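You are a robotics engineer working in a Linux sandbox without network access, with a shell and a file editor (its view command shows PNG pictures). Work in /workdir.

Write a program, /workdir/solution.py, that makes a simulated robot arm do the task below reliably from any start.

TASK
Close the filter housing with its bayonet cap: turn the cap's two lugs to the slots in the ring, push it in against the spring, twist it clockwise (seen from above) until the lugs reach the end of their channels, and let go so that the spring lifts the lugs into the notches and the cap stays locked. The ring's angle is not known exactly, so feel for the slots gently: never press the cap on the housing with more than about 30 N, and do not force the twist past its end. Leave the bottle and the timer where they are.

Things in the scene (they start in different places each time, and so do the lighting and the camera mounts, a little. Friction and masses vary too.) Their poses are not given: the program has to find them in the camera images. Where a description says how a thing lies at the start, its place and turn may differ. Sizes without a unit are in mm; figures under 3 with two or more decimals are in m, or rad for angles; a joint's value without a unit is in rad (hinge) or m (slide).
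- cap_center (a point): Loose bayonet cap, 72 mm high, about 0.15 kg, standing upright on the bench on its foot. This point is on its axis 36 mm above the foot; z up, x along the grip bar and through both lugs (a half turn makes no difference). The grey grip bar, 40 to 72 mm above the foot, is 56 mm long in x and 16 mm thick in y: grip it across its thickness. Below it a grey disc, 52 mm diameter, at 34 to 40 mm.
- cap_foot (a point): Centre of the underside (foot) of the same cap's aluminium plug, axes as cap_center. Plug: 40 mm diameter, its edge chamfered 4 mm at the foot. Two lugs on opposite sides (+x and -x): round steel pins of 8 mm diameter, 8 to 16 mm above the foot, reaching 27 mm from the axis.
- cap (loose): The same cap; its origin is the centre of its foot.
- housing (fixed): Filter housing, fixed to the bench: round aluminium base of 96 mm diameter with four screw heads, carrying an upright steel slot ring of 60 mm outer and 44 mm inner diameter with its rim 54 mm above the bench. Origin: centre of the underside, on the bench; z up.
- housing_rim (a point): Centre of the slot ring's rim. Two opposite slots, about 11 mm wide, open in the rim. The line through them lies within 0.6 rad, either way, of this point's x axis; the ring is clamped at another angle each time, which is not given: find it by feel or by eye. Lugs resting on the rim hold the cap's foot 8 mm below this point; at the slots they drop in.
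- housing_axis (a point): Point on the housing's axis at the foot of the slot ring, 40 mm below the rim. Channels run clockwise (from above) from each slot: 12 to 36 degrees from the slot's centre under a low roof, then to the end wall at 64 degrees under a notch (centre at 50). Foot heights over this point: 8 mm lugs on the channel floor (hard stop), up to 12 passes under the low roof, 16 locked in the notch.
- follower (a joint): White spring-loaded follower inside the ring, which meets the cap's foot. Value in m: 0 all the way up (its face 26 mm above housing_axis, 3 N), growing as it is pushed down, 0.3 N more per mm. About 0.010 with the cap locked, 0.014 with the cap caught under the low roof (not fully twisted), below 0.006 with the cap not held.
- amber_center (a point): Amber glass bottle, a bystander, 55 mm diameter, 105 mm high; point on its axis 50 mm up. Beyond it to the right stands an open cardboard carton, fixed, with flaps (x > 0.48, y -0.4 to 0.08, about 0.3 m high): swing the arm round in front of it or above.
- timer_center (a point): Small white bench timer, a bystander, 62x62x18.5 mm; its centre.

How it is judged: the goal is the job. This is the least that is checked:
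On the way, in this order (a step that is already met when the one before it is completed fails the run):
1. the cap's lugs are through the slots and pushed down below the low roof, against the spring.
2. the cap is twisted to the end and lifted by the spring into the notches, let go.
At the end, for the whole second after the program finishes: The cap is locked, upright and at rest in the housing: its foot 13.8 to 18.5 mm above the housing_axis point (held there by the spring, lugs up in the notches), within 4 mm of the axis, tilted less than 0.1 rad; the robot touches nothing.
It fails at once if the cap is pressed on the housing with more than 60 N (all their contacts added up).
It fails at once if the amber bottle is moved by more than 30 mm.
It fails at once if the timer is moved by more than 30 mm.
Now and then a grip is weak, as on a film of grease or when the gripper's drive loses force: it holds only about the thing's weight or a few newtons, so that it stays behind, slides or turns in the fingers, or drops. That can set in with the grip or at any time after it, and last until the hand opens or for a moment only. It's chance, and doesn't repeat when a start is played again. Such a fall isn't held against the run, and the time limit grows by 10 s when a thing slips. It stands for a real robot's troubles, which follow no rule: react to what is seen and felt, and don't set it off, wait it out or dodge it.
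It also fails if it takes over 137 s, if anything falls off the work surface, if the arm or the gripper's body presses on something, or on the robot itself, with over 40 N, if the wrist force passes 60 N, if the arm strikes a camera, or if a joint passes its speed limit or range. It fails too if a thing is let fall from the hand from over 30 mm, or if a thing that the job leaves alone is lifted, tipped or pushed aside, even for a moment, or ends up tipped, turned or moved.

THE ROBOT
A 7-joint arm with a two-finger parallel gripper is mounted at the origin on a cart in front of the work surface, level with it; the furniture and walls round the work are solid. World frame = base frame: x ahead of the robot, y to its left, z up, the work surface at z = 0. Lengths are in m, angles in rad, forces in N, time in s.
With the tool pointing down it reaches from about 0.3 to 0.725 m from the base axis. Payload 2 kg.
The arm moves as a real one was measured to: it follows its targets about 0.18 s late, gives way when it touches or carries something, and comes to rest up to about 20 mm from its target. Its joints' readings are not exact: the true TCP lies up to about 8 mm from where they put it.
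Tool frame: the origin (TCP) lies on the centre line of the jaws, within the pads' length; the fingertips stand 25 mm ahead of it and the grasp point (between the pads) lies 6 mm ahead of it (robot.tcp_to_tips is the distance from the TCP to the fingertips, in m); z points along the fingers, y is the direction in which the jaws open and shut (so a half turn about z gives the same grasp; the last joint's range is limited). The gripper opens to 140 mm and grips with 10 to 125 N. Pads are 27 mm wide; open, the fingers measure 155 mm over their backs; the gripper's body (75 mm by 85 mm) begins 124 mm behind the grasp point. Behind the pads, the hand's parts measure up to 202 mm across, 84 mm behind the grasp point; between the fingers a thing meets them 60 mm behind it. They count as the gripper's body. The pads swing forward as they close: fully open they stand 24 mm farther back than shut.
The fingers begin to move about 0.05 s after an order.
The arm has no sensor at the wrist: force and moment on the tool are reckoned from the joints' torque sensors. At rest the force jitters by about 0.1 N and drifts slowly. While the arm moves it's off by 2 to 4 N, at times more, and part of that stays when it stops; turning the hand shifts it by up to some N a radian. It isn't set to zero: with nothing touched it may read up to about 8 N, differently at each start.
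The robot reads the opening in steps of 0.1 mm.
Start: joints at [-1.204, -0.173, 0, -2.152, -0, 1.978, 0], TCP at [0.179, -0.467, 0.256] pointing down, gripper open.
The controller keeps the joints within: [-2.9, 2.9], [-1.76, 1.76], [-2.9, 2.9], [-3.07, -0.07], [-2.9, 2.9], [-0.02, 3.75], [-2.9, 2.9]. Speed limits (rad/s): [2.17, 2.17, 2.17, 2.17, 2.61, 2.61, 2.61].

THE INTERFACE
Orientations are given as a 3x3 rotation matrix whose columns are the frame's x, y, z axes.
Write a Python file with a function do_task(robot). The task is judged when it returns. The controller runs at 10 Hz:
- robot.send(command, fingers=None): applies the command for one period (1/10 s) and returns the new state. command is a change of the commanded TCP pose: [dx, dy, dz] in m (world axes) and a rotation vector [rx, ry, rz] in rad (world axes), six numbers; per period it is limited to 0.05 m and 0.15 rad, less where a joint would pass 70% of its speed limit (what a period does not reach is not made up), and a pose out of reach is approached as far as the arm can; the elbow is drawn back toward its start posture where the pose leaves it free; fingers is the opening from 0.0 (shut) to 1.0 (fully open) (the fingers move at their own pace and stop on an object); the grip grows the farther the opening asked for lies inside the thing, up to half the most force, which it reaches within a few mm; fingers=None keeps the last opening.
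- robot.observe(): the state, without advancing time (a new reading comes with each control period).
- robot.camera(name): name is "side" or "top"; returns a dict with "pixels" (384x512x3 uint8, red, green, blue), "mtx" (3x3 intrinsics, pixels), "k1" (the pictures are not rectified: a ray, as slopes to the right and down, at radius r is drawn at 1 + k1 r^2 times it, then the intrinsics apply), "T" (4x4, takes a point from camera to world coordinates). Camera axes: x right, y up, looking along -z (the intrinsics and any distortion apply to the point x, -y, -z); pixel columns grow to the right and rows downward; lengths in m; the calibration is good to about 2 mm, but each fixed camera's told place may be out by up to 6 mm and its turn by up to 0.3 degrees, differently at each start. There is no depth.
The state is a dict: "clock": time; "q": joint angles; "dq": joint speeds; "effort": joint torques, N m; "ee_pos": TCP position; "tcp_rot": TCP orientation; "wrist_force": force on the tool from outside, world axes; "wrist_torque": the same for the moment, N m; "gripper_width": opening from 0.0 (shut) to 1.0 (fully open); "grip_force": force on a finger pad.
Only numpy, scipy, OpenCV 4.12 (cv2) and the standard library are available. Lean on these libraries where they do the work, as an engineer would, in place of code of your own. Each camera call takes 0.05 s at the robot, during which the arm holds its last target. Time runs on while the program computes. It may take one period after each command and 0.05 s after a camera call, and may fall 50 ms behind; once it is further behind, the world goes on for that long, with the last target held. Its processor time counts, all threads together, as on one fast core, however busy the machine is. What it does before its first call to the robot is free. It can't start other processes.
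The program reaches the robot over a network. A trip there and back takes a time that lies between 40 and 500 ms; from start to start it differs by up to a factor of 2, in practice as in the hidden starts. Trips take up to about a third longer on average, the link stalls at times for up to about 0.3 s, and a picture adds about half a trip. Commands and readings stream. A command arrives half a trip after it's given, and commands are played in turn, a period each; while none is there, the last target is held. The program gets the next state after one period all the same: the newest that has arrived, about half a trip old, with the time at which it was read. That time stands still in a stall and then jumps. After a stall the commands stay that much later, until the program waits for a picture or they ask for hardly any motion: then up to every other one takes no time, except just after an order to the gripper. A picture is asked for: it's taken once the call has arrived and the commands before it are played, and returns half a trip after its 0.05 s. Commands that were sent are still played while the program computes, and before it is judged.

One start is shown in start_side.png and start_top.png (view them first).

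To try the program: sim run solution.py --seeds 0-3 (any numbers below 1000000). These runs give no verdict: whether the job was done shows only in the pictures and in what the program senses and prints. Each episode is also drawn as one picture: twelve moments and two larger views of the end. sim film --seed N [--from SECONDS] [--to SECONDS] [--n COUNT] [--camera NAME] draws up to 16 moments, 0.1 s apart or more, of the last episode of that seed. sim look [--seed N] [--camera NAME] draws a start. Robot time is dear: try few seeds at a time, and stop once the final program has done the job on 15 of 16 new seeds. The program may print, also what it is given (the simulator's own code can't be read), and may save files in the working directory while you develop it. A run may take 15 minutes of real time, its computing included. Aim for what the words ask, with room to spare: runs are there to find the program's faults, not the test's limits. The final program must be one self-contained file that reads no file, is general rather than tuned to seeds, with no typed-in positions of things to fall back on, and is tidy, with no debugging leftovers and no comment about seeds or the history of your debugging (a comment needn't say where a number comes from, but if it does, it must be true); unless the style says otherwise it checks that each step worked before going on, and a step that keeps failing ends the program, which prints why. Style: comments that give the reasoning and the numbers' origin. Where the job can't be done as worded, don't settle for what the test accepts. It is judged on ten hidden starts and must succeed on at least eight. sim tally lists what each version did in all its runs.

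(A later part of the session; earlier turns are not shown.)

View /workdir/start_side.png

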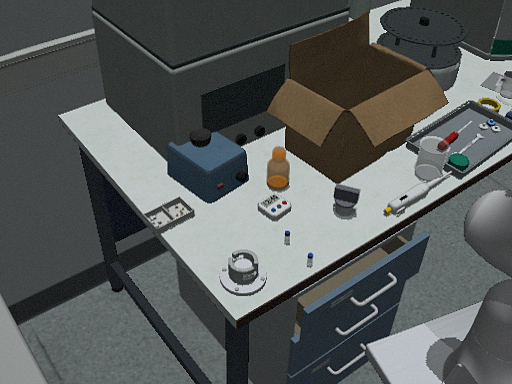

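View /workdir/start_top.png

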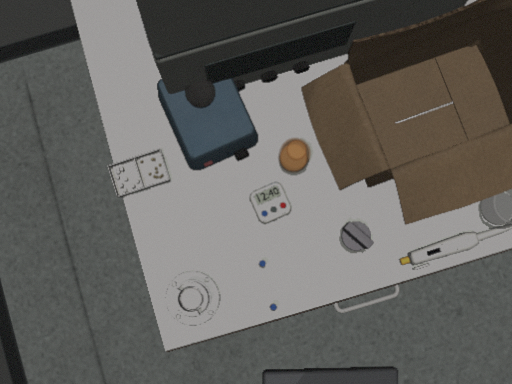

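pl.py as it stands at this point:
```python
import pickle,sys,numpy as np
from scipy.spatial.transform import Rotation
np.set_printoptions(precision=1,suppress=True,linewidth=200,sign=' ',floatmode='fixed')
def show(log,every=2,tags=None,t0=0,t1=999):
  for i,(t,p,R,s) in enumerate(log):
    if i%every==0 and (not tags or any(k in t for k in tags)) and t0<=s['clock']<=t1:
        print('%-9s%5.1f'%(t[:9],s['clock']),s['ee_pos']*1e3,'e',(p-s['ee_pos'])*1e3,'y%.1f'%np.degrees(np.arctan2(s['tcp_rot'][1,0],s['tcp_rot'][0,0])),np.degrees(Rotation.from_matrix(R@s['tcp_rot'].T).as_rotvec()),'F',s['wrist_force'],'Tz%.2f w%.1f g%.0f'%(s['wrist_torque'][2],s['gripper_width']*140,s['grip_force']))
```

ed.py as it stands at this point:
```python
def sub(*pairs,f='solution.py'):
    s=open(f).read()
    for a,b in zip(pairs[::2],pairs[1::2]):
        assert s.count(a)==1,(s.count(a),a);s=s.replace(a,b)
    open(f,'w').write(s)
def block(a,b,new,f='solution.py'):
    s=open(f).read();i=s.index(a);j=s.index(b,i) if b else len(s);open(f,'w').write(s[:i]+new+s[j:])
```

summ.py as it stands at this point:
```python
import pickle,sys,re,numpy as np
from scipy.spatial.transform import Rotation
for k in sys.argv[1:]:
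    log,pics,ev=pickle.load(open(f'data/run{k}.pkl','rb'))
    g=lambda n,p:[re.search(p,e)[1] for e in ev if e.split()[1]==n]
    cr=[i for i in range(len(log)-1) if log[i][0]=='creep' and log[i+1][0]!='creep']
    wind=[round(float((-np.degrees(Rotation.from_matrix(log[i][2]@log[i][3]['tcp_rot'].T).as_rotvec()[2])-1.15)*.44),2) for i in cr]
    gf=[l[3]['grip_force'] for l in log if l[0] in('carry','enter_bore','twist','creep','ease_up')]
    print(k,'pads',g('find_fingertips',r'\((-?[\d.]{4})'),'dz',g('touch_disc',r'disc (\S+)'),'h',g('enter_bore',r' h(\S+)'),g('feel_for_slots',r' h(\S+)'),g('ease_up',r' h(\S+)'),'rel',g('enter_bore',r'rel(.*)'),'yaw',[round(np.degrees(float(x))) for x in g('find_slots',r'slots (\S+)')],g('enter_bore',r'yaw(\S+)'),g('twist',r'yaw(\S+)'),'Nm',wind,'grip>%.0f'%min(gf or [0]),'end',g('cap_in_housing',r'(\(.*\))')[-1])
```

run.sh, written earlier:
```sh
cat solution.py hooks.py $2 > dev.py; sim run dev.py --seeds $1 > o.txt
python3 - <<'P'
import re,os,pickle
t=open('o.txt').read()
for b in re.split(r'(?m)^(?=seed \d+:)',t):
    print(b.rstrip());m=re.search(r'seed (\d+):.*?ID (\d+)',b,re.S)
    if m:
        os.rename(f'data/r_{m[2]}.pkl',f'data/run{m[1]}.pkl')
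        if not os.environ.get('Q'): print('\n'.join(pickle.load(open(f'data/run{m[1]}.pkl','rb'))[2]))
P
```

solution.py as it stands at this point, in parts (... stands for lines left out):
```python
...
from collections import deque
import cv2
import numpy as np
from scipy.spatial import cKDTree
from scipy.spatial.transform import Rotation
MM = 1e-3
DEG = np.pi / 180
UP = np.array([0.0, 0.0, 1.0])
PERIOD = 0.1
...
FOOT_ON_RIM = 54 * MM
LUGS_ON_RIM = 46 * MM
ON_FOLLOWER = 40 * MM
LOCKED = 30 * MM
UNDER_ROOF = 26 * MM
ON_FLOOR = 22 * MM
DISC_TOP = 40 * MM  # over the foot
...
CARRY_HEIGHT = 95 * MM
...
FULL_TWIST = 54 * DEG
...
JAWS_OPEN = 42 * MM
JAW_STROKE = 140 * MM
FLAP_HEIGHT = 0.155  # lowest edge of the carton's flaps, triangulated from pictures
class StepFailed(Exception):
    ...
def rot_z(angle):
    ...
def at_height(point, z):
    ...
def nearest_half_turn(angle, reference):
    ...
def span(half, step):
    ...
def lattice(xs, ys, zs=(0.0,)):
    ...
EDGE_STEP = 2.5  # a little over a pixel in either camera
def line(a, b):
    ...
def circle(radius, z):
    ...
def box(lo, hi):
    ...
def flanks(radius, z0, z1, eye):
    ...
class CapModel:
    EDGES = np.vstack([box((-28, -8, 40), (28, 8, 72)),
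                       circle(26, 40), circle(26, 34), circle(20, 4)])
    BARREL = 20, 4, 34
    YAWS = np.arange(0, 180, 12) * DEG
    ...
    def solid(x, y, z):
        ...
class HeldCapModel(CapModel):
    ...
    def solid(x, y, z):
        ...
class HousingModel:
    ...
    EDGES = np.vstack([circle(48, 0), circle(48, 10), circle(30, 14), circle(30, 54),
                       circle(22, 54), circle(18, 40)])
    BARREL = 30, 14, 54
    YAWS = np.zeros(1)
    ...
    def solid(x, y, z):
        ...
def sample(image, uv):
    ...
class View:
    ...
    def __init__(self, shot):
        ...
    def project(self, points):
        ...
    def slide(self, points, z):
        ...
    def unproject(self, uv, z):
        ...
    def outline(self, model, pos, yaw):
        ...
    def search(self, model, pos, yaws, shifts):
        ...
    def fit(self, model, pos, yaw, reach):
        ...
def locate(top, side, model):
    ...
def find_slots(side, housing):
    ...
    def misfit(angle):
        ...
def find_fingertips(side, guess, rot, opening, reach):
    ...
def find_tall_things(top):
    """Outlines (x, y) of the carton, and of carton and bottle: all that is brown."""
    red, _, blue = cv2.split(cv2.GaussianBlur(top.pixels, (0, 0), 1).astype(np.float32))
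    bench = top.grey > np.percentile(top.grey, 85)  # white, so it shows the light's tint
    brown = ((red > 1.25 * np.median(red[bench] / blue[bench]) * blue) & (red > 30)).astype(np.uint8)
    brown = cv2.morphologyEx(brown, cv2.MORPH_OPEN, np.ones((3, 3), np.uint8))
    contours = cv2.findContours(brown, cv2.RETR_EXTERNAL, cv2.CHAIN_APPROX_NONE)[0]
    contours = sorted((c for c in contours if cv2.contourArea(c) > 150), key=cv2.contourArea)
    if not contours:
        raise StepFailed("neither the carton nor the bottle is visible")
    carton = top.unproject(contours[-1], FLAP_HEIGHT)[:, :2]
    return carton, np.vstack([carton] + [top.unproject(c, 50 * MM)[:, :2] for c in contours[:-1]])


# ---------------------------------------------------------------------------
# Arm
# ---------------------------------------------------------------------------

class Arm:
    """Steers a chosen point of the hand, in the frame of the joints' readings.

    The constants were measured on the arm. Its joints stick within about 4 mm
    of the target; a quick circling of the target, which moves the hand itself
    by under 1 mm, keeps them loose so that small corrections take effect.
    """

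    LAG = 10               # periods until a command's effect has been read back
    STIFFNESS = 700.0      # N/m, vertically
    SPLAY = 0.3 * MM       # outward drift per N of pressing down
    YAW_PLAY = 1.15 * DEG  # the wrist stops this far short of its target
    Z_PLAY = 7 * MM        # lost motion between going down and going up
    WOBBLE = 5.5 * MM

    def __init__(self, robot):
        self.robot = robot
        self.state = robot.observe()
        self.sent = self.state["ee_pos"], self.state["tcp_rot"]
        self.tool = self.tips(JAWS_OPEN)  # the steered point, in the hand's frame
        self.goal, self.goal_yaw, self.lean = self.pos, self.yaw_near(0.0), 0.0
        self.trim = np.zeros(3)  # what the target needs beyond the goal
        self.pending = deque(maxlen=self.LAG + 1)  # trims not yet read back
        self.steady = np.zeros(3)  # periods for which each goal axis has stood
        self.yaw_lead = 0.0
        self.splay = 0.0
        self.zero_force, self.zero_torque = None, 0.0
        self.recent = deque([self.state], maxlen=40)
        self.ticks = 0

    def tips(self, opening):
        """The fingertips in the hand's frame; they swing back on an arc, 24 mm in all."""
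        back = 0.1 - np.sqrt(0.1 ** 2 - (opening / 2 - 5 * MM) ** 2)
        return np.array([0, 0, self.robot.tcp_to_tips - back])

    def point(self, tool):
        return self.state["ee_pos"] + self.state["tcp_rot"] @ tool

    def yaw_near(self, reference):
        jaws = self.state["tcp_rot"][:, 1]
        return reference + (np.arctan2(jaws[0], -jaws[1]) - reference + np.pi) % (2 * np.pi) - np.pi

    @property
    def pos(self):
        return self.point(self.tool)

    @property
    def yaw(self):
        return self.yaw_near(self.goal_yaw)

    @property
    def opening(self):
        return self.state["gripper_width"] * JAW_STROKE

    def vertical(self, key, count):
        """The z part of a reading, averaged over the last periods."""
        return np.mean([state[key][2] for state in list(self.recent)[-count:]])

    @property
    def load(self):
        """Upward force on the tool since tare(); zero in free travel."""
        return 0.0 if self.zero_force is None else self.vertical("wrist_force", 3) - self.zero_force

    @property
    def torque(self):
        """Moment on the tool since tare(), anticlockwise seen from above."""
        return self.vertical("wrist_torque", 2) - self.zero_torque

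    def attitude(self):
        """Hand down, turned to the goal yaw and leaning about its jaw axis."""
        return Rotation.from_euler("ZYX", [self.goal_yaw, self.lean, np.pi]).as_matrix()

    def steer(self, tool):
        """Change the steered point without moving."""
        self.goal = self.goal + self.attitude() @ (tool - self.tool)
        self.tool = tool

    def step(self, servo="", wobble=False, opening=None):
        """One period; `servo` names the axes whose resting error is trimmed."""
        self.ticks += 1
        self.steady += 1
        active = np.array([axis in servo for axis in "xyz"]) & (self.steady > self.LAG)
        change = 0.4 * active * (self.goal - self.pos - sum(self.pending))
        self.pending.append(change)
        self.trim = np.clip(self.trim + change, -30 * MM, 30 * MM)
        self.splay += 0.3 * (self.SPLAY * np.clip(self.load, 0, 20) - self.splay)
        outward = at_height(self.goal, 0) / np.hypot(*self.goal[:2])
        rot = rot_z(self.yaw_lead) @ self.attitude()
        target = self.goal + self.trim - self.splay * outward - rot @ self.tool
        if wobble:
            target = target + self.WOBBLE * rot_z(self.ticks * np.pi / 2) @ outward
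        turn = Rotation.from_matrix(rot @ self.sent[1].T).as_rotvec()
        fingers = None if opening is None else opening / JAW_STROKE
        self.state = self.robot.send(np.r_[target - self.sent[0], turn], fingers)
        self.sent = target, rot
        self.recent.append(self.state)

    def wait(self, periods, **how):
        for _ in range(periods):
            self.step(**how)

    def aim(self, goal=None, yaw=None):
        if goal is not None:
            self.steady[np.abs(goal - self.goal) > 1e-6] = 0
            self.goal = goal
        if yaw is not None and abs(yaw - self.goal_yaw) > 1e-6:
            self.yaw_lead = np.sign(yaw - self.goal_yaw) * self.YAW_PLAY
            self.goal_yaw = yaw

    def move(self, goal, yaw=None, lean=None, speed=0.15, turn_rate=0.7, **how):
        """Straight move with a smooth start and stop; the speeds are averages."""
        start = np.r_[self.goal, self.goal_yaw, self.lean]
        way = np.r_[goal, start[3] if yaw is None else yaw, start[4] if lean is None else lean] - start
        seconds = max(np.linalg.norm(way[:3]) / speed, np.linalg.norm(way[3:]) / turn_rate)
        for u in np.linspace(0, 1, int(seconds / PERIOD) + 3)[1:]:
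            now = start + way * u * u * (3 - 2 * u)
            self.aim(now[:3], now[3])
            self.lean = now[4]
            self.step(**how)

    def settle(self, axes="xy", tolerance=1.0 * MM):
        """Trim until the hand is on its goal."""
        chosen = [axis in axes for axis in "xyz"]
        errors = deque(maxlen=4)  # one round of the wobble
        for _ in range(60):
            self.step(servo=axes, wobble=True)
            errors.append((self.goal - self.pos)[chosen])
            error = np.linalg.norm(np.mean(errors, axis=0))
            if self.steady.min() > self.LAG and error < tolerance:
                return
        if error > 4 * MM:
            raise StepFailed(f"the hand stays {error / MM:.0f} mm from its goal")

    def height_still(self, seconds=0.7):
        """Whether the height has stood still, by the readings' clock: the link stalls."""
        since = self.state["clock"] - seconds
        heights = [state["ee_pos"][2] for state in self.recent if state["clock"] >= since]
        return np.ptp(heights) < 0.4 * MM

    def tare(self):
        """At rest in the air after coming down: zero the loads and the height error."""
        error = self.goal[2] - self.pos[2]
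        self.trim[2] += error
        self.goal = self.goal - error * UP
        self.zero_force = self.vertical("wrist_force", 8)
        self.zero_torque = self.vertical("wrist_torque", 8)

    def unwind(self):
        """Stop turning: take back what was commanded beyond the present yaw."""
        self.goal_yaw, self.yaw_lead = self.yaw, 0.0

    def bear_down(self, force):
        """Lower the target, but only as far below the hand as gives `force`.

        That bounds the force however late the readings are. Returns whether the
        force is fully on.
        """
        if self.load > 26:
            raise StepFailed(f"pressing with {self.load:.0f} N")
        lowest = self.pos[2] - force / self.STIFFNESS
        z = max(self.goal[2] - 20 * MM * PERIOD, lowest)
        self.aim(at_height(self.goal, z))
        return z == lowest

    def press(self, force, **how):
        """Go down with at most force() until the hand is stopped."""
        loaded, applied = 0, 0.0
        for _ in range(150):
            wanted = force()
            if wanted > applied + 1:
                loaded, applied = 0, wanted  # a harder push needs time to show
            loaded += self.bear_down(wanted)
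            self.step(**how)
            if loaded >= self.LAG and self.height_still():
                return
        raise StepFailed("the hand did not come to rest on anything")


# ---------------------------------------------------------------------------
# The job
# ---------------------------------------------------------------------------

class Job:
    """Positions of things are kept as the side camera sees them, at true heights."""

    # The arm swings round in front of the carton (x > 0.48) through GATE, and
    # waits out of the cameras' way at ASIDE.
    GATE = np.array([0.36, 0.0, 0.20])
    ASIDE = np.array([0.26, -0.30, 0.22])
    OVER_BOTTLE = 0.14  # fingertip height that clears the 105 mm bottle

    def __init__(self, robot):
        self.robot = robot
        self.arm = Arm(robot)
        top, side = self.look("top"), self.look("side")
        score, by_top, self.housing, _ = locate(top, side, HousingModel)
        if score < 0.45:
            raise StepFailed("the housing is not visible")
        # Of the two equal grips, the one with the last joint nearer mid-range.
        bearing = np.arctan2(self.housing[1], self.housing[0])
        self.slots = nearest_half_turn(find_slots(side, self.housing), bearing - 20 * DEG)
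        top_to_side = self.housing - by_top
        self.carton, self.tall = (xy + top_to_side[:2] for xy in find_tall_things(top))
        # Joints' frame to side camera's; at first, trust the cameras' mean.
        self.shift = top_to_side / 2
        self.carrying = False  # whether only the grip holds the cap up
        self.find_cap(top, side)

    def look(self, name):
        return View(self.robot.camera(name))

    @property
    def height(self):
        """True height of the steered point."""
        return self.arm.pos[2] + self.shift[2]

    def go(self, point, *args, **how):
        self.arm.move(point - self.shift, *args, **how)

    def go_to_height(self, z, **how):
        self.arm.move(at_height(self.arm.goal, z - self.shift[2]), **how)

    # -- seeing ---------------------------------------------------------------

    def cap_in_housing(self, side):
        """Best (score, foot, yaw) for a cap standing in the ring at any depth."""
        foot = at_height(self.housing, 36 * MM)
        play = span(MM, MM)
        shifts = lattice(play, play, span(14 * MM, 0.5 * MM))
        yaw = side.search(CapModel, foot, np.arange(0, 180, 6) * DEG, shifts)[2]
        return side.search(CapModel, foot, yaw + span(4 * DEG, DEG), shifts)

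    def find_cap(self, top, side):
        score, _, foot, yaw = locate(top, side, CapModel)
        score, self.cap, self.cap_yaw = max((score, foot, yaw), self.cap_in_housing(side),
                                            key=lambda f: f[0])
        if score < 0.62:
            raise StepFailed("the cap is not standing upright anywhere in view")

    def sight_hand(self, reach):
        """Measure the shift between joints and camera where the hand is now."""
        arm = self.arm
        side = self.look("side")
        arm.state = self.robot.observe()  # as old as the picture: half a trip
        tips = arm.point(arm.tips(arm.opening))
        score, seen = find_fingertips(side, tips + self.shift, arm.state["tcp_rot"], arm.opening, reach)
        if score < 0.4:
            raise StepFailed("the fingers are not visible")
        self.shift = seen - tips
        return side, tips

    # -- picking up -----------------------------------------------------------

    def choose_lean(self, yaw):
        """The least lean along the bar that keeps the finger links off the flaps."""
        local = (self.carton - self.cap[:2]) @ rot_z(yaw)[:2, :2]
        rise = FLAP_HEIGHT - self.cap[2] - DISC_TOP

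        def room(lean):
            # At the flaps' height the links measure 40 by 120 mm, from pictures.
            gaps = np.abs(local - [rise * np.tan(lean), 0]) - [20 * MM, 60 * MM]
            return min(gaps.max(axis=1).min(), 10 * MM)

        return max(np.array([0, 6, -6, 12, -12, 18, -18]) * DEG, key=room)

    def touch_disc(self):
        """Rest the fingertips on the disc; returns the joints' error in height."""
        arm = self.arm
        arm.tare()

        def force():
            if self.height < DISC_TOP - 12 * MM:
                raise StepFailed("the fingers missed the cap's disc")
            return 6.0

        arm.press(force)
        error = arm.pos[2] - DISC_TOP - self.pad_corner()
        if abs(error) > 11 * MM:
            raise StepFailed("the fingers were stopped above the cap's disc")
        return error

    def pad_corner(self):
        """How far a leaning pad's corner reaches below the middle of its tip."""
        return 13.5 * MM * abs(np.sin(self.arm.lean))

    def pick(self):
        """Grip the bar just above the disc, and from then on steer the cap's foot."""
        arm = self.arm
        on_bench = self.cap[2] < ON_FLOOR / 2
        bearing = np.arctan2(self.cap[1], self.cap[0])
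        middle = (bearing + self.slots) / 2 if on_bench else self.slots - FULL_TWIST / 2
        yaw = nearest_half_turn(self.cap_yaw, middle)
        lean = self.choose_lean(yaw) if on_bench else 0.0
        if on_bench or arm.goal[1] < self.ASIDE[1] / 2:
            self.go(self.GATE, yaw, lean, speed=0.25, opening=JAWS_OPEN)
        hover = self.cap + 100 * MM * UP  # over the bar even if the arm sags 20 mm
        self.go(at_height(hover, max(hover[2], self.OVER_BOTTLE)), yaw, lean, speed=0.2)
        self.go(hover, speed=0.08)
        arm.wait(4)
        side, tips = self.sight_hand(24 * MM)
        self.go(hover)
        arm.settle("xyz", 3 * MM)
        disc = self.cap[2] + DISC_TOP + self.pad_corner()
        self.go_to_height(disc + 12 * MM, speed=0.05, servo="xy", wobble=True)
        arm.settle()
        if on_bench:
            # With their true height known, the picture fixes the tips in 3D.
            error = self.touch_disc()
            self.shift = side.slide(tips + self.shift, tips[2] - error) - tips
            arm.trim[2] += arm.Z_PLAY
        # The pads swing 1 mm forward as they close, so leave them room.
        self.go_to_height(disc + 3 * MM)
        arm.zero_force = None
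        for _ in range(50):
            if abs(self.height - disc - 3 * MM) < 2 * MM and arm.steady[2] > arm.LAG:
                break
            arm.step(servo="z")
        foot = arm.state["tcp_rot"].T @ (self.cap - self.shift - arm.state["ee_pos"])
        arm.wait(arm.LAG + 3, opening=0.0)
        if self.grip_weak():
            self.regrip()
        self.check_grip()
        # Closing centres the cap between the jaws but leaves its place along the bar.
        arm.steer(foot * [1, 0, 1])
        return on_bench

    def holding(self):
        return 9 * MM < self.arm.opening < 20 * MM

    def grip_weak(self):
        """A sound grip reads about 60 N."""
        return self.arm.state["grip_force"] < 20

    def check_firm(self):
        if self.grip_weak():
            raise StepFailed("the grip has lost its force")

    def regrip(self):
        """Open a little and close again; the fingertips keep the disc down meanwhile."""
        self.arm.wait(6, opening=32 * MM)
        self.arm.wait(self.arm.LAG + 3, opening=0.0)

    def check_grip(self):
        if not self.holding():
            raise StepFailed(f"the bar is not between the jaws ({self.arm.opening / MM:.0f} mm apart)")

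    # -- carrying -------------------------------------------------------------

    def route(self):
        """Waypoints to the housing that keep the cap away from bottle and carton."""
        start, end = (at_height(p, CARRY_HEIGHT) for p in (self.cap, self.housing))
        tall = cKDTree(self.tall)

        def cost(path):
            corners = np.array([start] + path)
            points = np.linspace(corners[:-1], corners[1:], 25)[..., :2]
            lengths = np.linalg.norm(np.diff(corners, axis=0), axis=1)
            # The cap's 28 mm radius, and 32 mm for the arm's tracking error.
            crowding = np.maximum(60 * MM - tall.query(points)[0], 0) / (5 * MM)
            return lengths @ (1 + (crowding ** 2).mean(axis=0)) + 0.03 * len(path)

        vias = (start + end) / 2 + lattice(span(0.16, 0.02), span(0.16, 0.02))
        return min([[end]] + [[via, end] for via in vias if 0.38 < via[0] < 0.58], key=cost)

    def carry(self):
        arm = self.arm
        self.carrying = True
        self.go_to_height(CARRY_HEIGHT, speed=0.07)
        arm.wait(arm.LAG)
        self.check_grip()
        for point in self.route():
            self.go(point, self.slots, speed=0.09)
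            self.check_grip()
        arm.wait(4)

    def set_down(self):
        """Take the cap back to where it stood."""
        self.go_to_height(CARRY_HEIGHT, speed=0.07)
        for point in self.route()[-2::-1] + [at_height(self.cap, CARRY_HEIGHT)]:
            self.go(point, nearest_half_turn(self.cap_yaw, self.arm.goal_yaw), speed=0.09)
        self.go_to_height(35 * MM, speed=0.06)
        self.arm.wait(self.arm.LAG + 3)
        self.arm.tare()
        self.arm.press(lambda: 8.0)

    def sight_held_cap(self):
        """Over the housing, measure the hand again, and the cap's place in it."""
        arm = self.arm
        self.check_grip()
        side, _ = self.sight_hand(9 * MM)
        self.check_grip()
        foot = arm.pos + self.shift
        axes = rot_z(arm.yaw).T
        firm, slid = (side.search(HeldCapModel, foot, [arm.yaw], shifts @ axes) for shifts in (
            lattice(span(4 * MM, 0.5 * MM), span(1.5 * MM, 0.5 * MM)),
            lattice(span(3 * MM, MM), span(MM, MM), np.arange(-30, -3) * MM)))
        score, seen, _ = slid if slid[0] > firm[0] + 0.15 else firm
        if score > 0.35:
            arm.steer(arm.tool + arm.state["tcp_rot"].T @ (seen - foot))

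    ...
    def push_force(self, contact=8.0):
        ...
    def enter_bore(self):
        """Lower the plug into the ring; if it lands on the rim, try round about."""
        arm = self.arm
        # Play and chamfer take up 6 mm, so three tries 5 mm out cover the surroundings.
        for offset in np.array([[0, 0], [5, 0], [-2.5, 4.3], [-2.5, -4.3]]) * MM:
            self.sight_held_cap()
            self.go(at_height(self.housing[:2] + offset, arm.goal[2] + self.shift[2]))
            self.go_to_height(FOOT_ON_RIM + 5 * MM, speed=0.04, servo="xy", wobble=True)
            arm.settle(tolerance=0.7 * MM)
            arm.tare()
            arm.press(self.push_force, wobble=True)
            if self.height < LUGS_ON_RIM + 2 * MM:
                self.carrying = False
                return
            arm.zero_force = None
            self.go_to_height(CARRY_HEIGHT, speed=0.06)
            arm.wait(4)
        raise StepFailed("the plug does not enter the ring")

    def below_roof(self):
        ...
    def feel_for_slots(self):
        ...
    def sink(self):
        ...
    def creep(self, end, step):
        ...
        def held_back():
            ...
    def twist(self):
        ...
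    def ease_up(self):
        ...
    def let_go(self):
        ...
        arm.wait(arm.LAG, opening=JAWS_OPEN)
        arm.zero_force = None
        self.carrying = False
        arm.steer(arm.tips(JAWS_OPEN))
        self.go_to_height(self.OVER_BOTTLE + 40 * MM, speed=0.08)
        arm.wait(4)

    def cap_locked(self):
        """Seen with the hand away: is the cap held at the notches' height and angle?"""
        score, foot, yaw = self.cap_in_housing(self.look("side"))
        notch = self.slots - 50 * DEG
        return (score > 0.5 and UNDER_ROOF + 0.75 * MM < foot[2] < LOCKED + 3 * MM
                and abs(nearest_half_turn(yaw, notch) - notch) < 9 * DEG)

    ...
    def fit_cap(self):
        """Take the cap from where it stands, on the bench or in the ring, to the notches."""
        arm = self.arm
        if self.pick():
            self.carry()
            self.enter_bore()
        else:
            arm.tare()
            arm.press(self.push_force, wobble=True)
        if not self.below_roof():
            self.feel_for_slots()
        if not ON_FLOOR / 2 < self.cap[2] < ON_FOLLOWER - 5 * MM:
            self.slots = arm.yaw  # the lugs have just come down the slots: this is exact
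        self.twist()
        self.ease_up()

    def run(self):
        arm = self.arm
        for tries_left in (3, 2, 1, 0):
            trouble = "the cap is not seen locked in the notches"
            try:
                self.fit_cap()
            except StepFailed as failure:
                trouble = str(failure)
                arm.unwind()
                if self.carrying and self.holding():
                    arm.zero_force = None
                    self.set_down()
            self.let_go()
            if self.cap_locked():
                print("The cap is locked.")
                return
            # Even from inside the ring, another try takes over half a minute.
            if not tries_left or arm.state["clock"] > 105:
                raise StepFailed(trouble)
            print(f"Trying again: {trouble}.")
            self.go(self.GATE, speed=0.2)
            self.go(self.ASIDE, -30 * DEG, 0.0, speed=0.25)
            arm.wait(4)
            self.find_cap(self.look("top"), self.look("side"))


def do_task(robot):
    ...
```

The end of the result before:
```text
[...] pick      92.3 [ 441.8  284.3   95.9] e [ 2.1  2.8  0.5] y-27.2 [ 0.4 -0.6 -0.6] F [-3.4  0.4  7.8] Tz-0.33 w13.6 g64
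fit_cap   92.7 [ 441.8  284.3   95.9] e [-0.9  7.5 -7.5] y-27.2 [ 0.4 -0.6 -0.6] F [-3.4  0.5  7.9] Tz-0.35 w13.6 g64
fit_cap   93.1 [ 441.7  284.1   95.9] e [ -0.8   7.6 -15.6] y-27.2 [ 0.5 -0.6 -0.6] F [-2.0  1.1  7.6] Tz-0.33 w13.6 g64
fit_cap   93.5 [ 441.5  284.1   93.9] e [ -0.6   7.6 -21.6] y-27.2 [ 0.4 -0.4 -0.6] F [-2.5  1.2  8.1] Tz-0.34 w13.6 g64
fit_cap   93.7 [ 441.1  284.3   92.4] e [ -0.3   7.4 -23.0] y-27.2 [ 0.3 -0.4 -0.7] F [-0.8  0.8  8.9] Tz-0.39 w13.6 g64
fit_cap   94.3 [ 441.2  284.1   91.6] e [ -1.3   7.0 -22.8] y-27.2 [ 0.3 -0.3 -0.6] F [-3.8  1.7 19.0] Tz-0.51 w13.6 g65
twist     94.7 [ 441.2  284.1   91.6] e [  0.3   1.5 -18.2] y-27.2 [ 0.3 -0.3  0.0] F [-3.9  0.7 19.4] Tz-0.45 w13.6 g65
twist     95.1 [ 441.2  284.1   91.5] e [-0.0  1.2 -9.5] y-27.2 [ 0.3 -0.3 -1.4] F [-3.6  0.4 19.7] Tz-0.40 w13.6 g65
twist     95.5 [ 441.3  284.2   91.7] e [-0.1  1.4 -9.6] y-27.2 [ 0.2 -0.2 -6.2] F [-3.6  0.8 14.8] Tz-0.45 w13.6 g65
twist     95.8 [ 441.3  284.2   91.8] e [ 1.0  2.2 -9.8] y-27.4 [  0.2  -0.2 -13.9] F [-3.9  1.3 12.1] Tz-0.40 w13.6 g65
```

```bash
cd /workdir; python3 -c "
from pl import *
log=pickle.load(open('data/run13.pkl','rb'))[0];show(log,1,t0=87,t1=90)
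np.set_printoptions(precision=2)
for t in (15,30,60,82,88,100): print(t,[l[3]['q'] for l in log if l[3]['clock']>t][0])
from scipy.ndimage import uniform_filter1d as u
for k in [1,2,3,5,6,7,8,9,10,11,13,14]:
    log=pickle.load(open('data/run%d.pkl'%k,'rb'))[0];i=[l[0] for l in log].index('touch_disc');P=np.array([l[3]['ee_pos'] for l in log])*1e3;j=[l[0] for l in log].index('enter_bore')+20
    print(k,np.ptp(P[i-6:i,:2],axis=0),log[i][3]['q'][:3],np.ptp(P[j-6:j,:2],axis=0))
"
```

```text
pick      87.0 [ 434.2  285.2  109.1] e [23.4 -8.3 -0.4] y-27.0 [ 0.4 -0.7 -0.9] F [-0.9  5.1  2.6] Tz-0.64 w42.0 g0
pick      87.1 [ 436.9  282.4  107.9] e [13.7 -3.8  0.8] y-27.4 [ 0.3 -0.6 -0.5] F [-1.5  1.9  2.5] Tz-0.21 w42.0 g0
pick      87.2 [ 438.8  280.7  107.0] e [ 8.0 -7.0  1.7] y-27.6 [ 0.3 -0.6 -0.2] F [-1.2  3.7  1.9] Tz-0.41 w42.0 g0
pick      87.3 [ 439.4  279.6  106.9] e [11.9 -4.2  1.8] y-27.8 [ 0.3 -0.6 -0.1] F [-0.5  4.8  1.4] Tz-0.54 w42.0 g0
pick      87.4 [ 441.6  276.2  106.9] e [ 8.8  9.8  1.8] y-28.2 [ 0.3 -0.6  0.4] F [-1.3  5.2  2.7] Tz-0.60 w42.0 g0
pick      87.5 [ 444.7  272.4  107.1] e [-4.2 18.6  1.6] y-28.7 [ 0.3 -0.5  0.8] F [-1.0  3.5  0.5] Tz-0.52 w42.0 g0
pick      87.5 [ 446.1  272.0  107.3] e [-9.8 15.0  1.4] y-28.8 [ 0.3 -0.5  1.0] F [-0.1  3.9  2.0] Tz-0.54 w42.0 g0
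pick      87.7 [ 445.7  273.0  107.2] e [-3.4 14.0  1.5] y-28.7 [ 0.3 -0.5  0.8] F [-0.3  4.4  1.6] Tz-0.53 w42.0 g0
pick      87.8 [ 445.6  273.2  107.3] e [-1.1 20.9  1.5] y-28.7 [ 0.3 -0.5  0.8] F [-0.0  4.2  2.0] Tz-0.53 w42.0 g0
pick      87.9 [ 445.0  274.2  107.2] e [-6.2 20.3  1.5] y-28.5 [ 0.3 -0.5  0.7] F [ 0.8  2.7  0.9] Tz-0.45 w42.0 g0
pick      88.0 [ 442.2  278.9  107.2] e [-2.6  6.1  1.5] y-28.0 [ 0.3 -0.5  0.1] F [ 1.2  2.7  2.1] Tz-0.45 w42.0 g0
pick      88.1 [ 439.3  283.4  107.2] e [11.1 -4.2  1.5] y-27.4 [ 0.3 -0.5 -0.5] F [ 1.0  3.4  2.8] Tz-0.42 w42.0 g0
pick      88.2 [ 437.7  285.8  107.2] e [18.0 -4.2  1.5] y-27.1 [ 0.3 -0.5 -0.8] F [ 0.4  5.0  3.5] Tz-0.62 w42.0 g0
pick      88.3 [ 437.5  286.1  107.2] e [13.7 -6.8  1.6] y-27.0 [ 0.3 -0.5 -0.8] F [ 0.6  4.2  3.3] Tz-0.61 w42.0 g0
pick      88.4 [ 437.1  286.8  107.1] e [ 13.4 -16.6   1.6] y-27.0 [ 0.3 -0.5 -0.9] F [ 0.9  4.3  2.6] Tz-0.63 w42.0 g0
pick      88.5 [ 436.8  287.2  107.2] e [ 20.8 -18.5   1.6] y-26.9 [ 0.3 -0.5 -0.9] F [ 0.5  5.1  2.5] Tz-0.65 w42.0 g0
pick      88.6 [ 438.6  284.4  107.1] e [19.5 -6.9  1.6] y-27.3 [ 0.3 -0.4 -0.6] F [ 0.1  4.9  1.5] Tz-0.62 w42.0 g0
pick      88.7 [ 441.0  281.2  107.2] e [ 7.2  1.2  1.6] y-27.7 [ 0.4 -0.4 -0.1] F [ 0.5  3.3  0.2] Tz-0.51 w42.0 g0
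pick      88.8 [ 444.2  277.8  107.2] e [-1.0  1.6  1.5] y-28.2 [ 0.3 -0.4  0.4] F [-0.7  2.9  0.5] Tz-0.40 w42.0 g0
pick      88.9 [ 445.3  275.9  107.2] e [ 1.5  6.5  1.5] y-28.4 [ 0.4 -0.4  0.6] F [-1.6  3.1  0.3] Tz-0.26 w42.0 g0
go_to_hei 89.0 [ 446.5  274.0  107.2] e [-2.6 13.1 -3.0] y-28.6 [ 0.4 -0.4  0.8] F [-1.7  2.2 -0.3] Tz-0.13 w42.0 g0
go_to_hei 89.1 [ 448.4  271.0  107.2] e [-4.5 16.1 -7.5] y-28.8 [ 0.4 -0.4  1.0] F [-2.1  0.2 -0.2] Tz0.02 w42.0 g0
pick      89.2 [ 448.3  272.1  107.2] e [-4.4 15.0 -7.4] y-28.7 [ 0.4 -0.4  0.9] F [-1.5  1.2  0.4] Tz-0.08 w42.0 g0
pick      89.3 [ 446.0  275.8  107.2] e [-2.1 11.3 -7.4] y-28.2 [ 0.4 -0.4  0.4] F [-1.3  1.1  0.6] Tz-0.06 w42.0 g0
pick      89.4 [ 444.6  278.0  107.2] e [-0.7  9.1 -7.4] y-28.0 [ 0.4 -0.4  0.1] F [-1.7  2.8  0.2] Tz-0.24 w42.0 g0
pick      89.5 [ 443.7  279.4  107.0] e [ 0.2  7.7 -7.3] y-27.8 [ 0.4 -0.4 -0.1] F [-2.1  2.0  1.2] Tz-0.16 w42.0 g0
pick      89.6 [ 442.3  281.9  105.0] e [ 1.6  5.2 -5.2] y-27.5 [ 0.4 -0.4 -0.4] F [-0.3  4.2  0.8] Tz-0.51 w42.0 g0
pick      89.7 [ 442.0  283.0  102.3] e [ 1.9  4.1 -2.6] y-27.3 [ 0.4 -0.5 -0.5] F [-0.6  2.7  1.1] Tz-0.31 w42.0 g0
pick      89.8 [ 441.9  283.2  100.4] e [ 2.0  3.9 -0.7] y-27.3 [ 0.4 -0.5 -0.5] F [ 0.0  3.4  1.3] Tz-0.42 w42.0 g0
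pick      89.9 [ 441.8  283.2   99.0] e [ 2.1  3.9  0.8] y-27.3 [ 0.5 -0.6 -0.5] F [ 0.3  3.6  2.1] Tz-0.47 w42.0 g0
pick      90.0 [ 441.8  283.2   98.9] e [ 2.1  3.9  0.9] y-27.3 [ 0.5 -0.6 -0.5] F [ 0.2  3.6  2.1] Tz-0.48 w42.0 g0
15 [ 0.21 -0.02  0.04 -2.50  0.03  2.48 -1.16]
30 [ 0.49  0.01  0.04 -2.17  0.01  2.19  0.55]
60 [ 0.54  0.08  0.01 -2.22  0.02  2.27  0.66]
82 [ 0.25  0.06  0.27 -2.17 -0.00  2.21  0.99]
88 [ 0.52  0.07  0.04 -2.27 -0.00  2.33  1.05]
100 [ 0.58  0.10 -0.00 -2.28 -0.00  2.38  1.48]
1 [ 2.48  2.47] [ 0.53  0.30  0.01] [ 0.94  2.08]
2 [ 3.52  2.62] [ 0.48  0.04  0.07] [ 0.55  3.25]
3 [ 0.97  4.14] [ 0.11  0.19  0.01] [ 2.86  5.20]
5 [ 3.13  2.66] [ 0.52  0.13  0.11] [ 1.20  2.81]
6 [  7.15  12.85] [ 0.54  0.40  0.03] [ 0.75  3.93]
7 [ 2.54  3.74] [ 0.29 -0.08  0.12] [ 1.27  1.72]
8 [ 3.62  3.13] [ 0.39 -0.02  0.14] [ 1.95  2.38]
9 [ 2.53  2.89] [ 0.43  0.20  0.06] [ 0.59  3.15]
10 [ 3.63  4.35] [ 0.63  0.37  0.06] [ 1.62  6.36]
11 [ 5.24  5.31] [ 0.44 -0.02  0.09] [ 1.55  4.43]
13 [ 3.66  4.00] [ 0.20 -0.03  0.06] [ 2.22  1.55]
14 [ 2.05  3.75] [ 0.30  0.08  0.06] [ 2.01  2.26]
```

```bash
cd /workdir; python3 - <<'E'
from ed import *
sub("        self.pending = deque(maxlen=self.LAG + 1)  # trims not yet read back\n","        self.since_trim = 0\n        self.errors = deque(maxlen=4)  # over one round of the wobble\n",
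"""        active = np.array([axis in servo for axis in "xyz"]) & (self.steady > self.LAG)
        change = 0.4 * active * (self.goal - self.pos - sum(self.pending))
        self.pending.append(change)
        self.trim = np.clip(self.trim + change, -30 * MM, 30 * MM)
""","""        self.since_trim += 1
        self.errors.append(self.goal - self.pos)
        # Correct, then wait for the result: that is stable whatever the link's delay.
        quiet = np.minimum(self.steady, self.since_trim) > self.LAG + 2
        due = quiet & [axis in servo for axis in "xyz"]
        if due.any():
            self.trim = np.clip(self.trim + due * np.mean(self.errors, axis=0), -25 * MM, 25 * MM)
            self.since_trim = 0
""",
"""        errors = deque(maxlen=4)  # one round of the wobble
        for _ in range(60):
            self.step(servo=axes, wobble=True)
            errors.append((self.goal - self.pos)[chosen])
            error = np.linalg.norm(np.mean(errors, axis=0))
            if self.steady.min() > self.LAG and error < tolerance:
""","""        for _ in range(65):
            self.step(servo=axes, wobble=True)
            error = np.linalg.norm(np.mean(self.errors, axis=0)[chosen])
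            if min(*self.steady, self.since_trim) > self.LAG and error < tolerance:
""",
"tolerance=1.0 * MM","tolerance=1.5 * MM","arm.settle(tolerance=0.7 * MM)","arm.settle(tolerance=1 * MM)",'arm.settle("xyz", 3 * MM)','arm.settle("xyz", 4 * MM)',"if error > 4 * MM:","if error > tolerance + 3 * MM:",
"by under 1 mm, keeps","by only a mm or so, keeps",
'''    def route(self):
        """Waypoints to the housing that keep the cap away from bottle and carton."""
        start, end = (at_height(p, CARRY_HEIGHT) for p in (self.cap, self.housing))
''','''    def route(self, place):
        """Waypoints to above `place` that keep the cap away from bottle and carton."""
        start, end = (at_height(p, CARRY_HEIGHT) for p in (self.arm.goal + self.shift, place))
''',
"""        self.check_grip()
        for point in self.route():
            self.go(point, self.slots, speed=0.09)
            self.check_grip()
""","""        self.check_not_slid()
        self.check_firm()
        for point in self.route(self.housing):
            self.go(point, self.slots, speed=0.09)
            self.check_not_slid()
""",
"        arm.steer(foot * [1, 0, 1])\n","        arm.steer(foot * [1, 0, 1])\n        self.gripped_opening = arm.opening\n",
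"        self.carrying = False  # whether","        self.gripped_opening = 0.0\n        self.carrying = False  # whether",
"return 9 * MM < self.arm.opening","return 5 * MM < self.arm.opening",
"    # -- carrying ---",'''    def check_not_slid(self):
        """The jaws close further as the bar slides out towards the fingertips."""
        self.check_grip()
        if self.arm.opening < self.gripped_opening - 0.6 * MM:
            raise StepFailed("the cap has slid in the fingers")

    # -- carrying ---''',
"if on_bench or arm.goal[1] < self.ASIDE[1] / 2:","if arm.goal[1] < self.ASIDE[1] / 2:",
"        self.check_grip()\n        side, _ = self.sight_hand(9 * MM)\n        self.check_grip()\n","        self.check_not_slid()\n        side, _ = self.sight_hand(10 * MM)\n        self.check_not_slid()\n",
"""        score, seen, _ = slid if slid[0] > firm[0] + 0.15 else firm
        if score > 0.35:
""","""        score, seen, _ = firm
        if slid[0] > score + 0.15:
            raise StepFailed("the cap is seen hanging low in the fingers")
        if score > 0.35:  # in deep shadow, keep the place reckoned when gripping
""","np.arange(-30, -3) * MM","np.arange(-30, -4) * MM",
"""            self.go(self.GATE, speed=0.2)
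            self.go(self.ASIDE, -30 * DEG, 0.0, speed=0.25)
            arm.wait(4)
            self.find_cap(self.look("top"), self.look("side"))
""","            self.find_cap_again(side)\n",
"""            if self.cap_locked():""","""            side = self.look("side")
            if self.cap_locked(side):""","def cap_locked(self):","def cap_locked(self, side):",'self.cap_in_housing(self.look("side"))',"self.cap_in_housing(side)",
"    def sight_hand(",'''    def find_cap_again(self, side):
        """Look in the ring and where it stood; failing that, clear the view and search."""
        near = side.fit(CapModel, at_height(self.cap, 0), self.cap_yaw, 24 * MM)
        score, self.cap, self.cap_yaw = max(near, self.cap_in_housing(side), key=lambda f: f[0])
        if score < 0.65 or np.linalg.norm(self.cap - self.housing) < 60 * MM and not self.cap[2]:
            self.go(self.GATE, speed=0.2)
            self.go(self.ASIDE, -30 * DEG, 0.0, speed=0.25)
            self.arm.wait(4)
            self.find_cap(self.look("top"), self.look("side"))

    def sight_hand(''')
block("    def find_cap(","    def sight_hand(",'''    def take_sighting(self, score, foot, yaw):
        """Accept a fit of the cap if it is a real one; chance fits score up to 0.55."""
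        if score > 0.6:
            self.cap, self.cap_yaw = foot, yaw
        return score > 0.6

    def find_cap(self, top, side):
        # The ring comes first: from the side, a cap in it looks like one on the bench behind.
        if not self.take_sighting(*self.cap_in_housing(side)):
            score, _, foot, yaw = locate(top, side, CapModel)
            if not self.take_sighting(score, foot, yaw):
                raise StepFailed("the cap is not standing upright anywhere in view")

    def find_cap_again(self, side):
        """Look in the ring and where it stood; failing that, clear the view and search."""
        if self.take_sighting(*self.cap_in_housing(side)):
            return
        if self.cap_on_bench() and self.take_sighting(*side.fit(CapModel, self.cap, self.cap_yaw, 24 * MM)):
            return
        self.go(self.GATE, speed=0.2)
        self.go(self.ASIDE, -30 * DEG, 0.0, speed=0.25)
        self.arm.wait(4)
        self.find_cap(self.look("top"), self.look("side"))

    def cap_on_bench(self):
        return self.cap[2] < ON_FLOOR / 2

''')
sub("on_bench = self.cap[2] < ON_FLOOR / 2","on_bench = self.cap_on_bench()","if not ON_FLOOR / 2 < self.cap[2] < ON_FOLLOWER - 5 * MM:","if self.cap_on_bench() or self.cap[2] > (LOCKED + ON_FOLLOWER) / 2:",
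"        self.find_cap(top, side)\n\n    def look","        self.cap, self.cap_yaw = None, None  # its foot, where last seen standing\n        self.find_cap(top, side)\n\n    def look")
block("    def set_down(","    def sight_held_cap",'''    def set_down(self):
        """Take the cap back to where it stood, and lower it until it stands."""
        arm = self.arm
        arm.zero_force = None
        self.go_to_height(CARRY_HEIGHT, speed=0.07)
        for point in self.route(self.cap):
            self.go(point, self.cap_yaw, speed=0.09)
        self.go_to_height(32 * MM, speed=0.06)  # the most it can have slid
        arm.wait(arm.LAG + 3)
        arm.tare()
        arm.press(lambda: 9.0 if self.holding() else 0.0)

''')
sub("        yaw = nearest_half_turn(self.cap_yaw, middle)\n","        yaw = self.cap_yaw = nearest_half_turn(self.cap_yaw, middle)\n")
E
cat > f_stay.py <<'E'
def FAULT(tag,f,J):
    j=J.get('j')
    if j and j.carrying or 0<J.get('n',0)<30:
        J['n']=J.get('n',0)+1
        if J['n']==7: return .018/.14
        if J['n']==18: return 0.
    return f
E
cat > f_twist.py <<'E'
def FAULT(tag,f,J):
    if tag=='twist':
        J['n']=J.get('n',0)+1
        if J['n']==15: return .0162/.14
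    return f
E
bash run.sh 13 f_slide.py | cut -c1-150; Q=1 bash run.sh 20 f_stay.py;  bash run.sh 23 f_twist.py | cut -c1-150; python3 summ.py 13 20 23
```

```text

seed 13: ran (80.42 s, 2.48 s of it while the program computed)
  peaks (forces smoothed over 0.04 s; joint_speed as a share of its limit): {'wrist_N': 14.1, 'joint_speed': 0.44}
  printed:
    Trying again: the cap has slid in the fingers.
    The cap is locked.
    ID 4546530
seed 13 drawn, picture: /workdir/pics/film_47_13.png
1 run
  1.3 locate (0.8183, [443.1 280.4   0. ], [434.  276.4   0. ], 0.0000)
  1.4 find_slots -0.0175
  1.5 cap_in_housing (0.1963, [434.  277.4  22. ], 2.9845) h231.1 yaw-69.0 F0.0 shift[-4.5 -2.   0. ] tool[ 0.   0.  23.7] rel[-259.7 -743.8]
  3.0 locate (0.9890, [441.1 122.5   0. ], [430.  119.1   0. ], 1.3701)
  3.0 choose_lean 0.0000 h231.1 yaw-69.0 F0.0 shift[-4.5 -2.   0. ] tool[ 0.   0.  23.7] rel[-259.7 -743.8]
  9.5 find_fingertips (0.8780, [416.4 124.2  99.3])
  9.5 sight_hand (, [429.7 123.2  99.3]) h99.3 yaw80.4 F0.0 shift[-13.3   1.    0. ] tool[ 0.   0.  23.7] rel[ -17.6 -152.2]
 17.8 touch_disc 0.0030 h43.0 yaw80.0 F5.3 shift[-13.3   1.    0. ] tool[ 0.   0.  23.7] rel[  -3.1 -157.1]
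 20.3 pick True h0.6 yaw80.1 F0.0 shift[-10.5  -0.7  -3. ] tool[-1.2 -0.  67.6] rel[   1.9 -158.2]
 27.6 set_down  h29.0 yaw78.1 F6.2 shift[-10.5  -0.7  -3. ] tool[-1.2 -0.  67.6] rel[  -4.7 -157. ]
 30.5 let_go  h167.0 yaw78.2 F0.0 shift[-10.5  -0.7  -3. ] tool[ 0.   0.  23.7] rel[   0.5 -153.9]
 31.2 cap_in_housing (0.2057, [434.  277.4  22. ], 2.9671) h167.0 yaw78.2 F0.0 shift[-10.5  -0.7  -3. ] tool[ 0.   0.  23.7] rel[   0.5 -153.9]
 31.3 cap_in_housing (0.2057, [434.  277.4  22. ], 2.9671) h167.0 yaw78.2 F0.0 shift[-10.5  -0.7  -3. ] tool[ 0.   0.  23.7] rel[   0.5 -153.9]
 31.3 choose_lean 0.0000 h167.0 yaw78.2 F0.0 shift[-10.5  -0.7  -3. ] tool[ 0.   0.  23.7] rel[   0.5 -153.9]
 33.5 find_fingertips (0.8905, [426.  119.  101.5])
 33.5 sight_hand (, [436.8 120.2 104.5]) h101.5 yaw75.1 F0.0 shift[-10.8  -1.2  -3. ] tool[ 0.   0.  23.7] rel[  -8.  -157.4]
 40.5 touch_disc 0.0031 h40.1 yaw74.7 F3.8 shift[-10.8  -1.2  -3. ] tool[ 0.   0.  23.7] rel[  -4.9 -156.3]
 43.0 pick True h0.8 yaw74.7 F0.0 shift[-10.7  -1.3  -3.1] tool[-2.  -0.  66.9] rel[  -3.1 -157. ]
 48.0 carry  h97.3 yaw1.5 F0.0 shift[-10.7  -1.3  -3.1] tool[-2.  -0.  66.9] rel[-0.6 -6.8]
 48.7 find_fingertips (0.8569, [438.6 274.2 139. ])
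 48.7 sight_hand (, [446.6 276.  142.1]) h97.0 yaw-1.3 F0.0 shift[-8.  -1.8 -3.1] tool[-2.  -0.  66.9] rel[ 2.7 -1.4]
 48.7 sight_held_cap  h97.0 yaw-1.3 F0.0 shift[-8.  -1.8 -3.1] tool[-4.   1.5 66.9] rel[ 0.7 -2.9]
 57.8 enter_bore  h19.8 yaw-1.6 F16.0 shift[-8.  -1.8 -3.1] tool[-4.   1.5 66.9] rel[5.3 1.2]
 62.3 creep False h20.1 yaw-9.1 F11.9 shift[-8.  -1.8 -3.1] tool[-4.   1.5 66.9] rel[7.1 1.7]
 72.2 creep True h20.1 yaw-55.1 F14.3 shift[-8.  -1.8 -3.1] tool[-4.   1.5 66.9] rel[ 2.8 -1.3]
 72.4 twist  h20.1 yaw-55.1 F14.3 shift[-8.  -1.8 -3.1] tool[-4.   1.5 66.9] rel[ 2.8 -1.3]
 75.3 ease_up  h28.4 yaw-53.2 F3.7 shift[-8.  -1.8 -3.1] tool[-4.   1.5 66.9] rel[ 2.8 -0.8]
 78.2 let_go  h168.9 yaw-53.0 F0.0 shift[-8.  -1.8 -3.1] tool[ 0.   0.  23.7] rel[10.9  1.4]
 78.9 cap_in_housing (0.8196, [435.  277.4  28. ], 2.2689) h168.9 yaw-53.0 F0.0 shift[-8.  -1.8 -3.1] tool[ 0.   0.  23.7] rel[10.9  1.4]

seed 20: ran (75.51 s, 2.45 s of it while the program computed)
  peaks (forces smoothed over 0.04 s; joint_speed as a share of its limit): {'wrist_N': 17.63, 'joint_speed': 0.3}
  printed:
    Trying again: the bar is not between the jaws (0 mm apart).
    The cap is locked.
    ID 4609222
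seed 20 drawn, picture: /workdir/pics/film_48_20.png
1 run

seed 23: ran (50.53 s, 2.28 s of it while the program computed)
  peaks (forces smoothed over 0.04 s; joint_speed as a share of its limit): {'wrist_N': 15.87, 'joint_speed': 0.31}
  printed:
    The cap is locked.
    ID 4377870
seed 23 drawn, picture: /workdir/pics/film_49_23.png
1 run
  1.1 locate (0.7940, [445.9 164.4   0. ], [441.1 169.5   0. ], 0.0000)
  1.2 find_slots 0.0873
  1.3 cap_in_housing (0.2569, [440.1 170.5  22. ], 2.8972) h231.1 yaw-69.0 F0.0 shift[-2.4  2.5  0. ] tool[ 0.   0.  23.7] rel[-264.7 -632.4]
  2.8 locate (1.0239, [513.1 352.2   0. ], [507.1 356.5   0. ], 1.1781)
  2.8 choose_lean 0.0000 h231.1 yaw-69.0 F0.0 shift[-2.4  2.5  0. ] tool[ 0.   0.  23.7] rel[-264.7 -632.4]
 10.3 find_fingertips (0.9154, [491.5 352.   96.2])
 10.3 sight_hand (, [506.4 352.4  96.2]) h96.2 yaw69.3 F0.0 shift[-14.9  -0.5   0. ] tool[ 0.   0.  23.7] rel[ 50.4 182.5]
 17.1 touch_disc 0.0035 h43.5 yaw67.9 F3.7 shift[-14.9  -0.5   0. ] tool[ 0.   0.  23.7] rel[ 66.  187.8]
 19.6 pick True h1.0 yaw67.8 F0.0 shift[-11.4  -1.6  -3.5] tool[-1.8 -0.  67.6] rel[ 71.4 185.6]
 24.8 carry  h96.4 yaw5.5 F0.0 shift[-11.4  -1.6  -3.5] tool[-1.8 -0.  67.6] rel[1.9 7.3]
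 25.4 find_fingertips (0.8689, [447.8 177.5 138.8])
 25.4 sight_hand (, [456.4 176.6 142.2]) h96.2 yaw4.9 F0.0 shift[-8.6  0.9 -3.5] tool[-1.8 -0.  67.6] rel[3.9 7.7]
 25.4 sight_held_cap  h96.2 yaw4.9 F0.0 shift[-8.6  0.9 -3.5] tool[-1.3  1.  67.6] rel[4.5 6.7]
 36.8 enter_bore  h21.2 yaw4.2 F13.8 shift[-8.6  0.9 -3.5] tool[-1.3  1.  67.6] rel[2.7 0.3]
 41.3 creep False h21.3 yaw-3.1 F10.9 shift[-8.6  0.9 -3.5] tool[-1.3  1.  67.6] rel[2.7 0.5]
 45.4 creep False h21.2 yaw-43.4 F7.2 shift[-8.6  0.9 -3.5] tool[-1.3  1.  67.6] rel[2.  1.2]
 48.4 let_go  h173.1 yaw-43.6 F0.0 shift[-8.6  0.9 -3.5] tool[ 0.   0.  23.7] rel[10.2  3. ]
 49.1 cap_in_housing (0.8700, [441.1 170.5  29.5], 2.3736) h173.1 yaw-43.6 F0.0 shift[-8.6  0.9 -3.5] tool[ 0.   0.  23.7] rel[10.2  3. ]
13 pads ['0.87', '0.89', '0.85'] dz ['0.0030', '0.0031'] h ['19.8'] [] ['28.4'] rel ['[5.3 1.2]'] yaw [-1] ['-1.6'] ['-55.1'] Nm [0.01, 0.2] grip>0 end (0.8196, [435.  277.4  28. ], 2.2689)
20 pads ['0.89', '0.87', '0.74'] dz ['0.0033', '0.0034'] h ['21.8'] [] ['29.9'] rel ['[3.  0.4]'] yaw [-33] ['-32.2'] ['-85.6'] Nm [0.18, 0.27] grip>0 end (0.9259, [471.7  93.5  28.5], 1.7453)
23 pads ['0.91', '0.86'] dz ['0.0035'] h ['21.2'] [] [] rel ['[2.7 0.3]'] yaw [5] ['4.2'] [] Nm [0.1] grip>3 end (0.8700, [441.1 170.5  29.5], 2.3736)
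```

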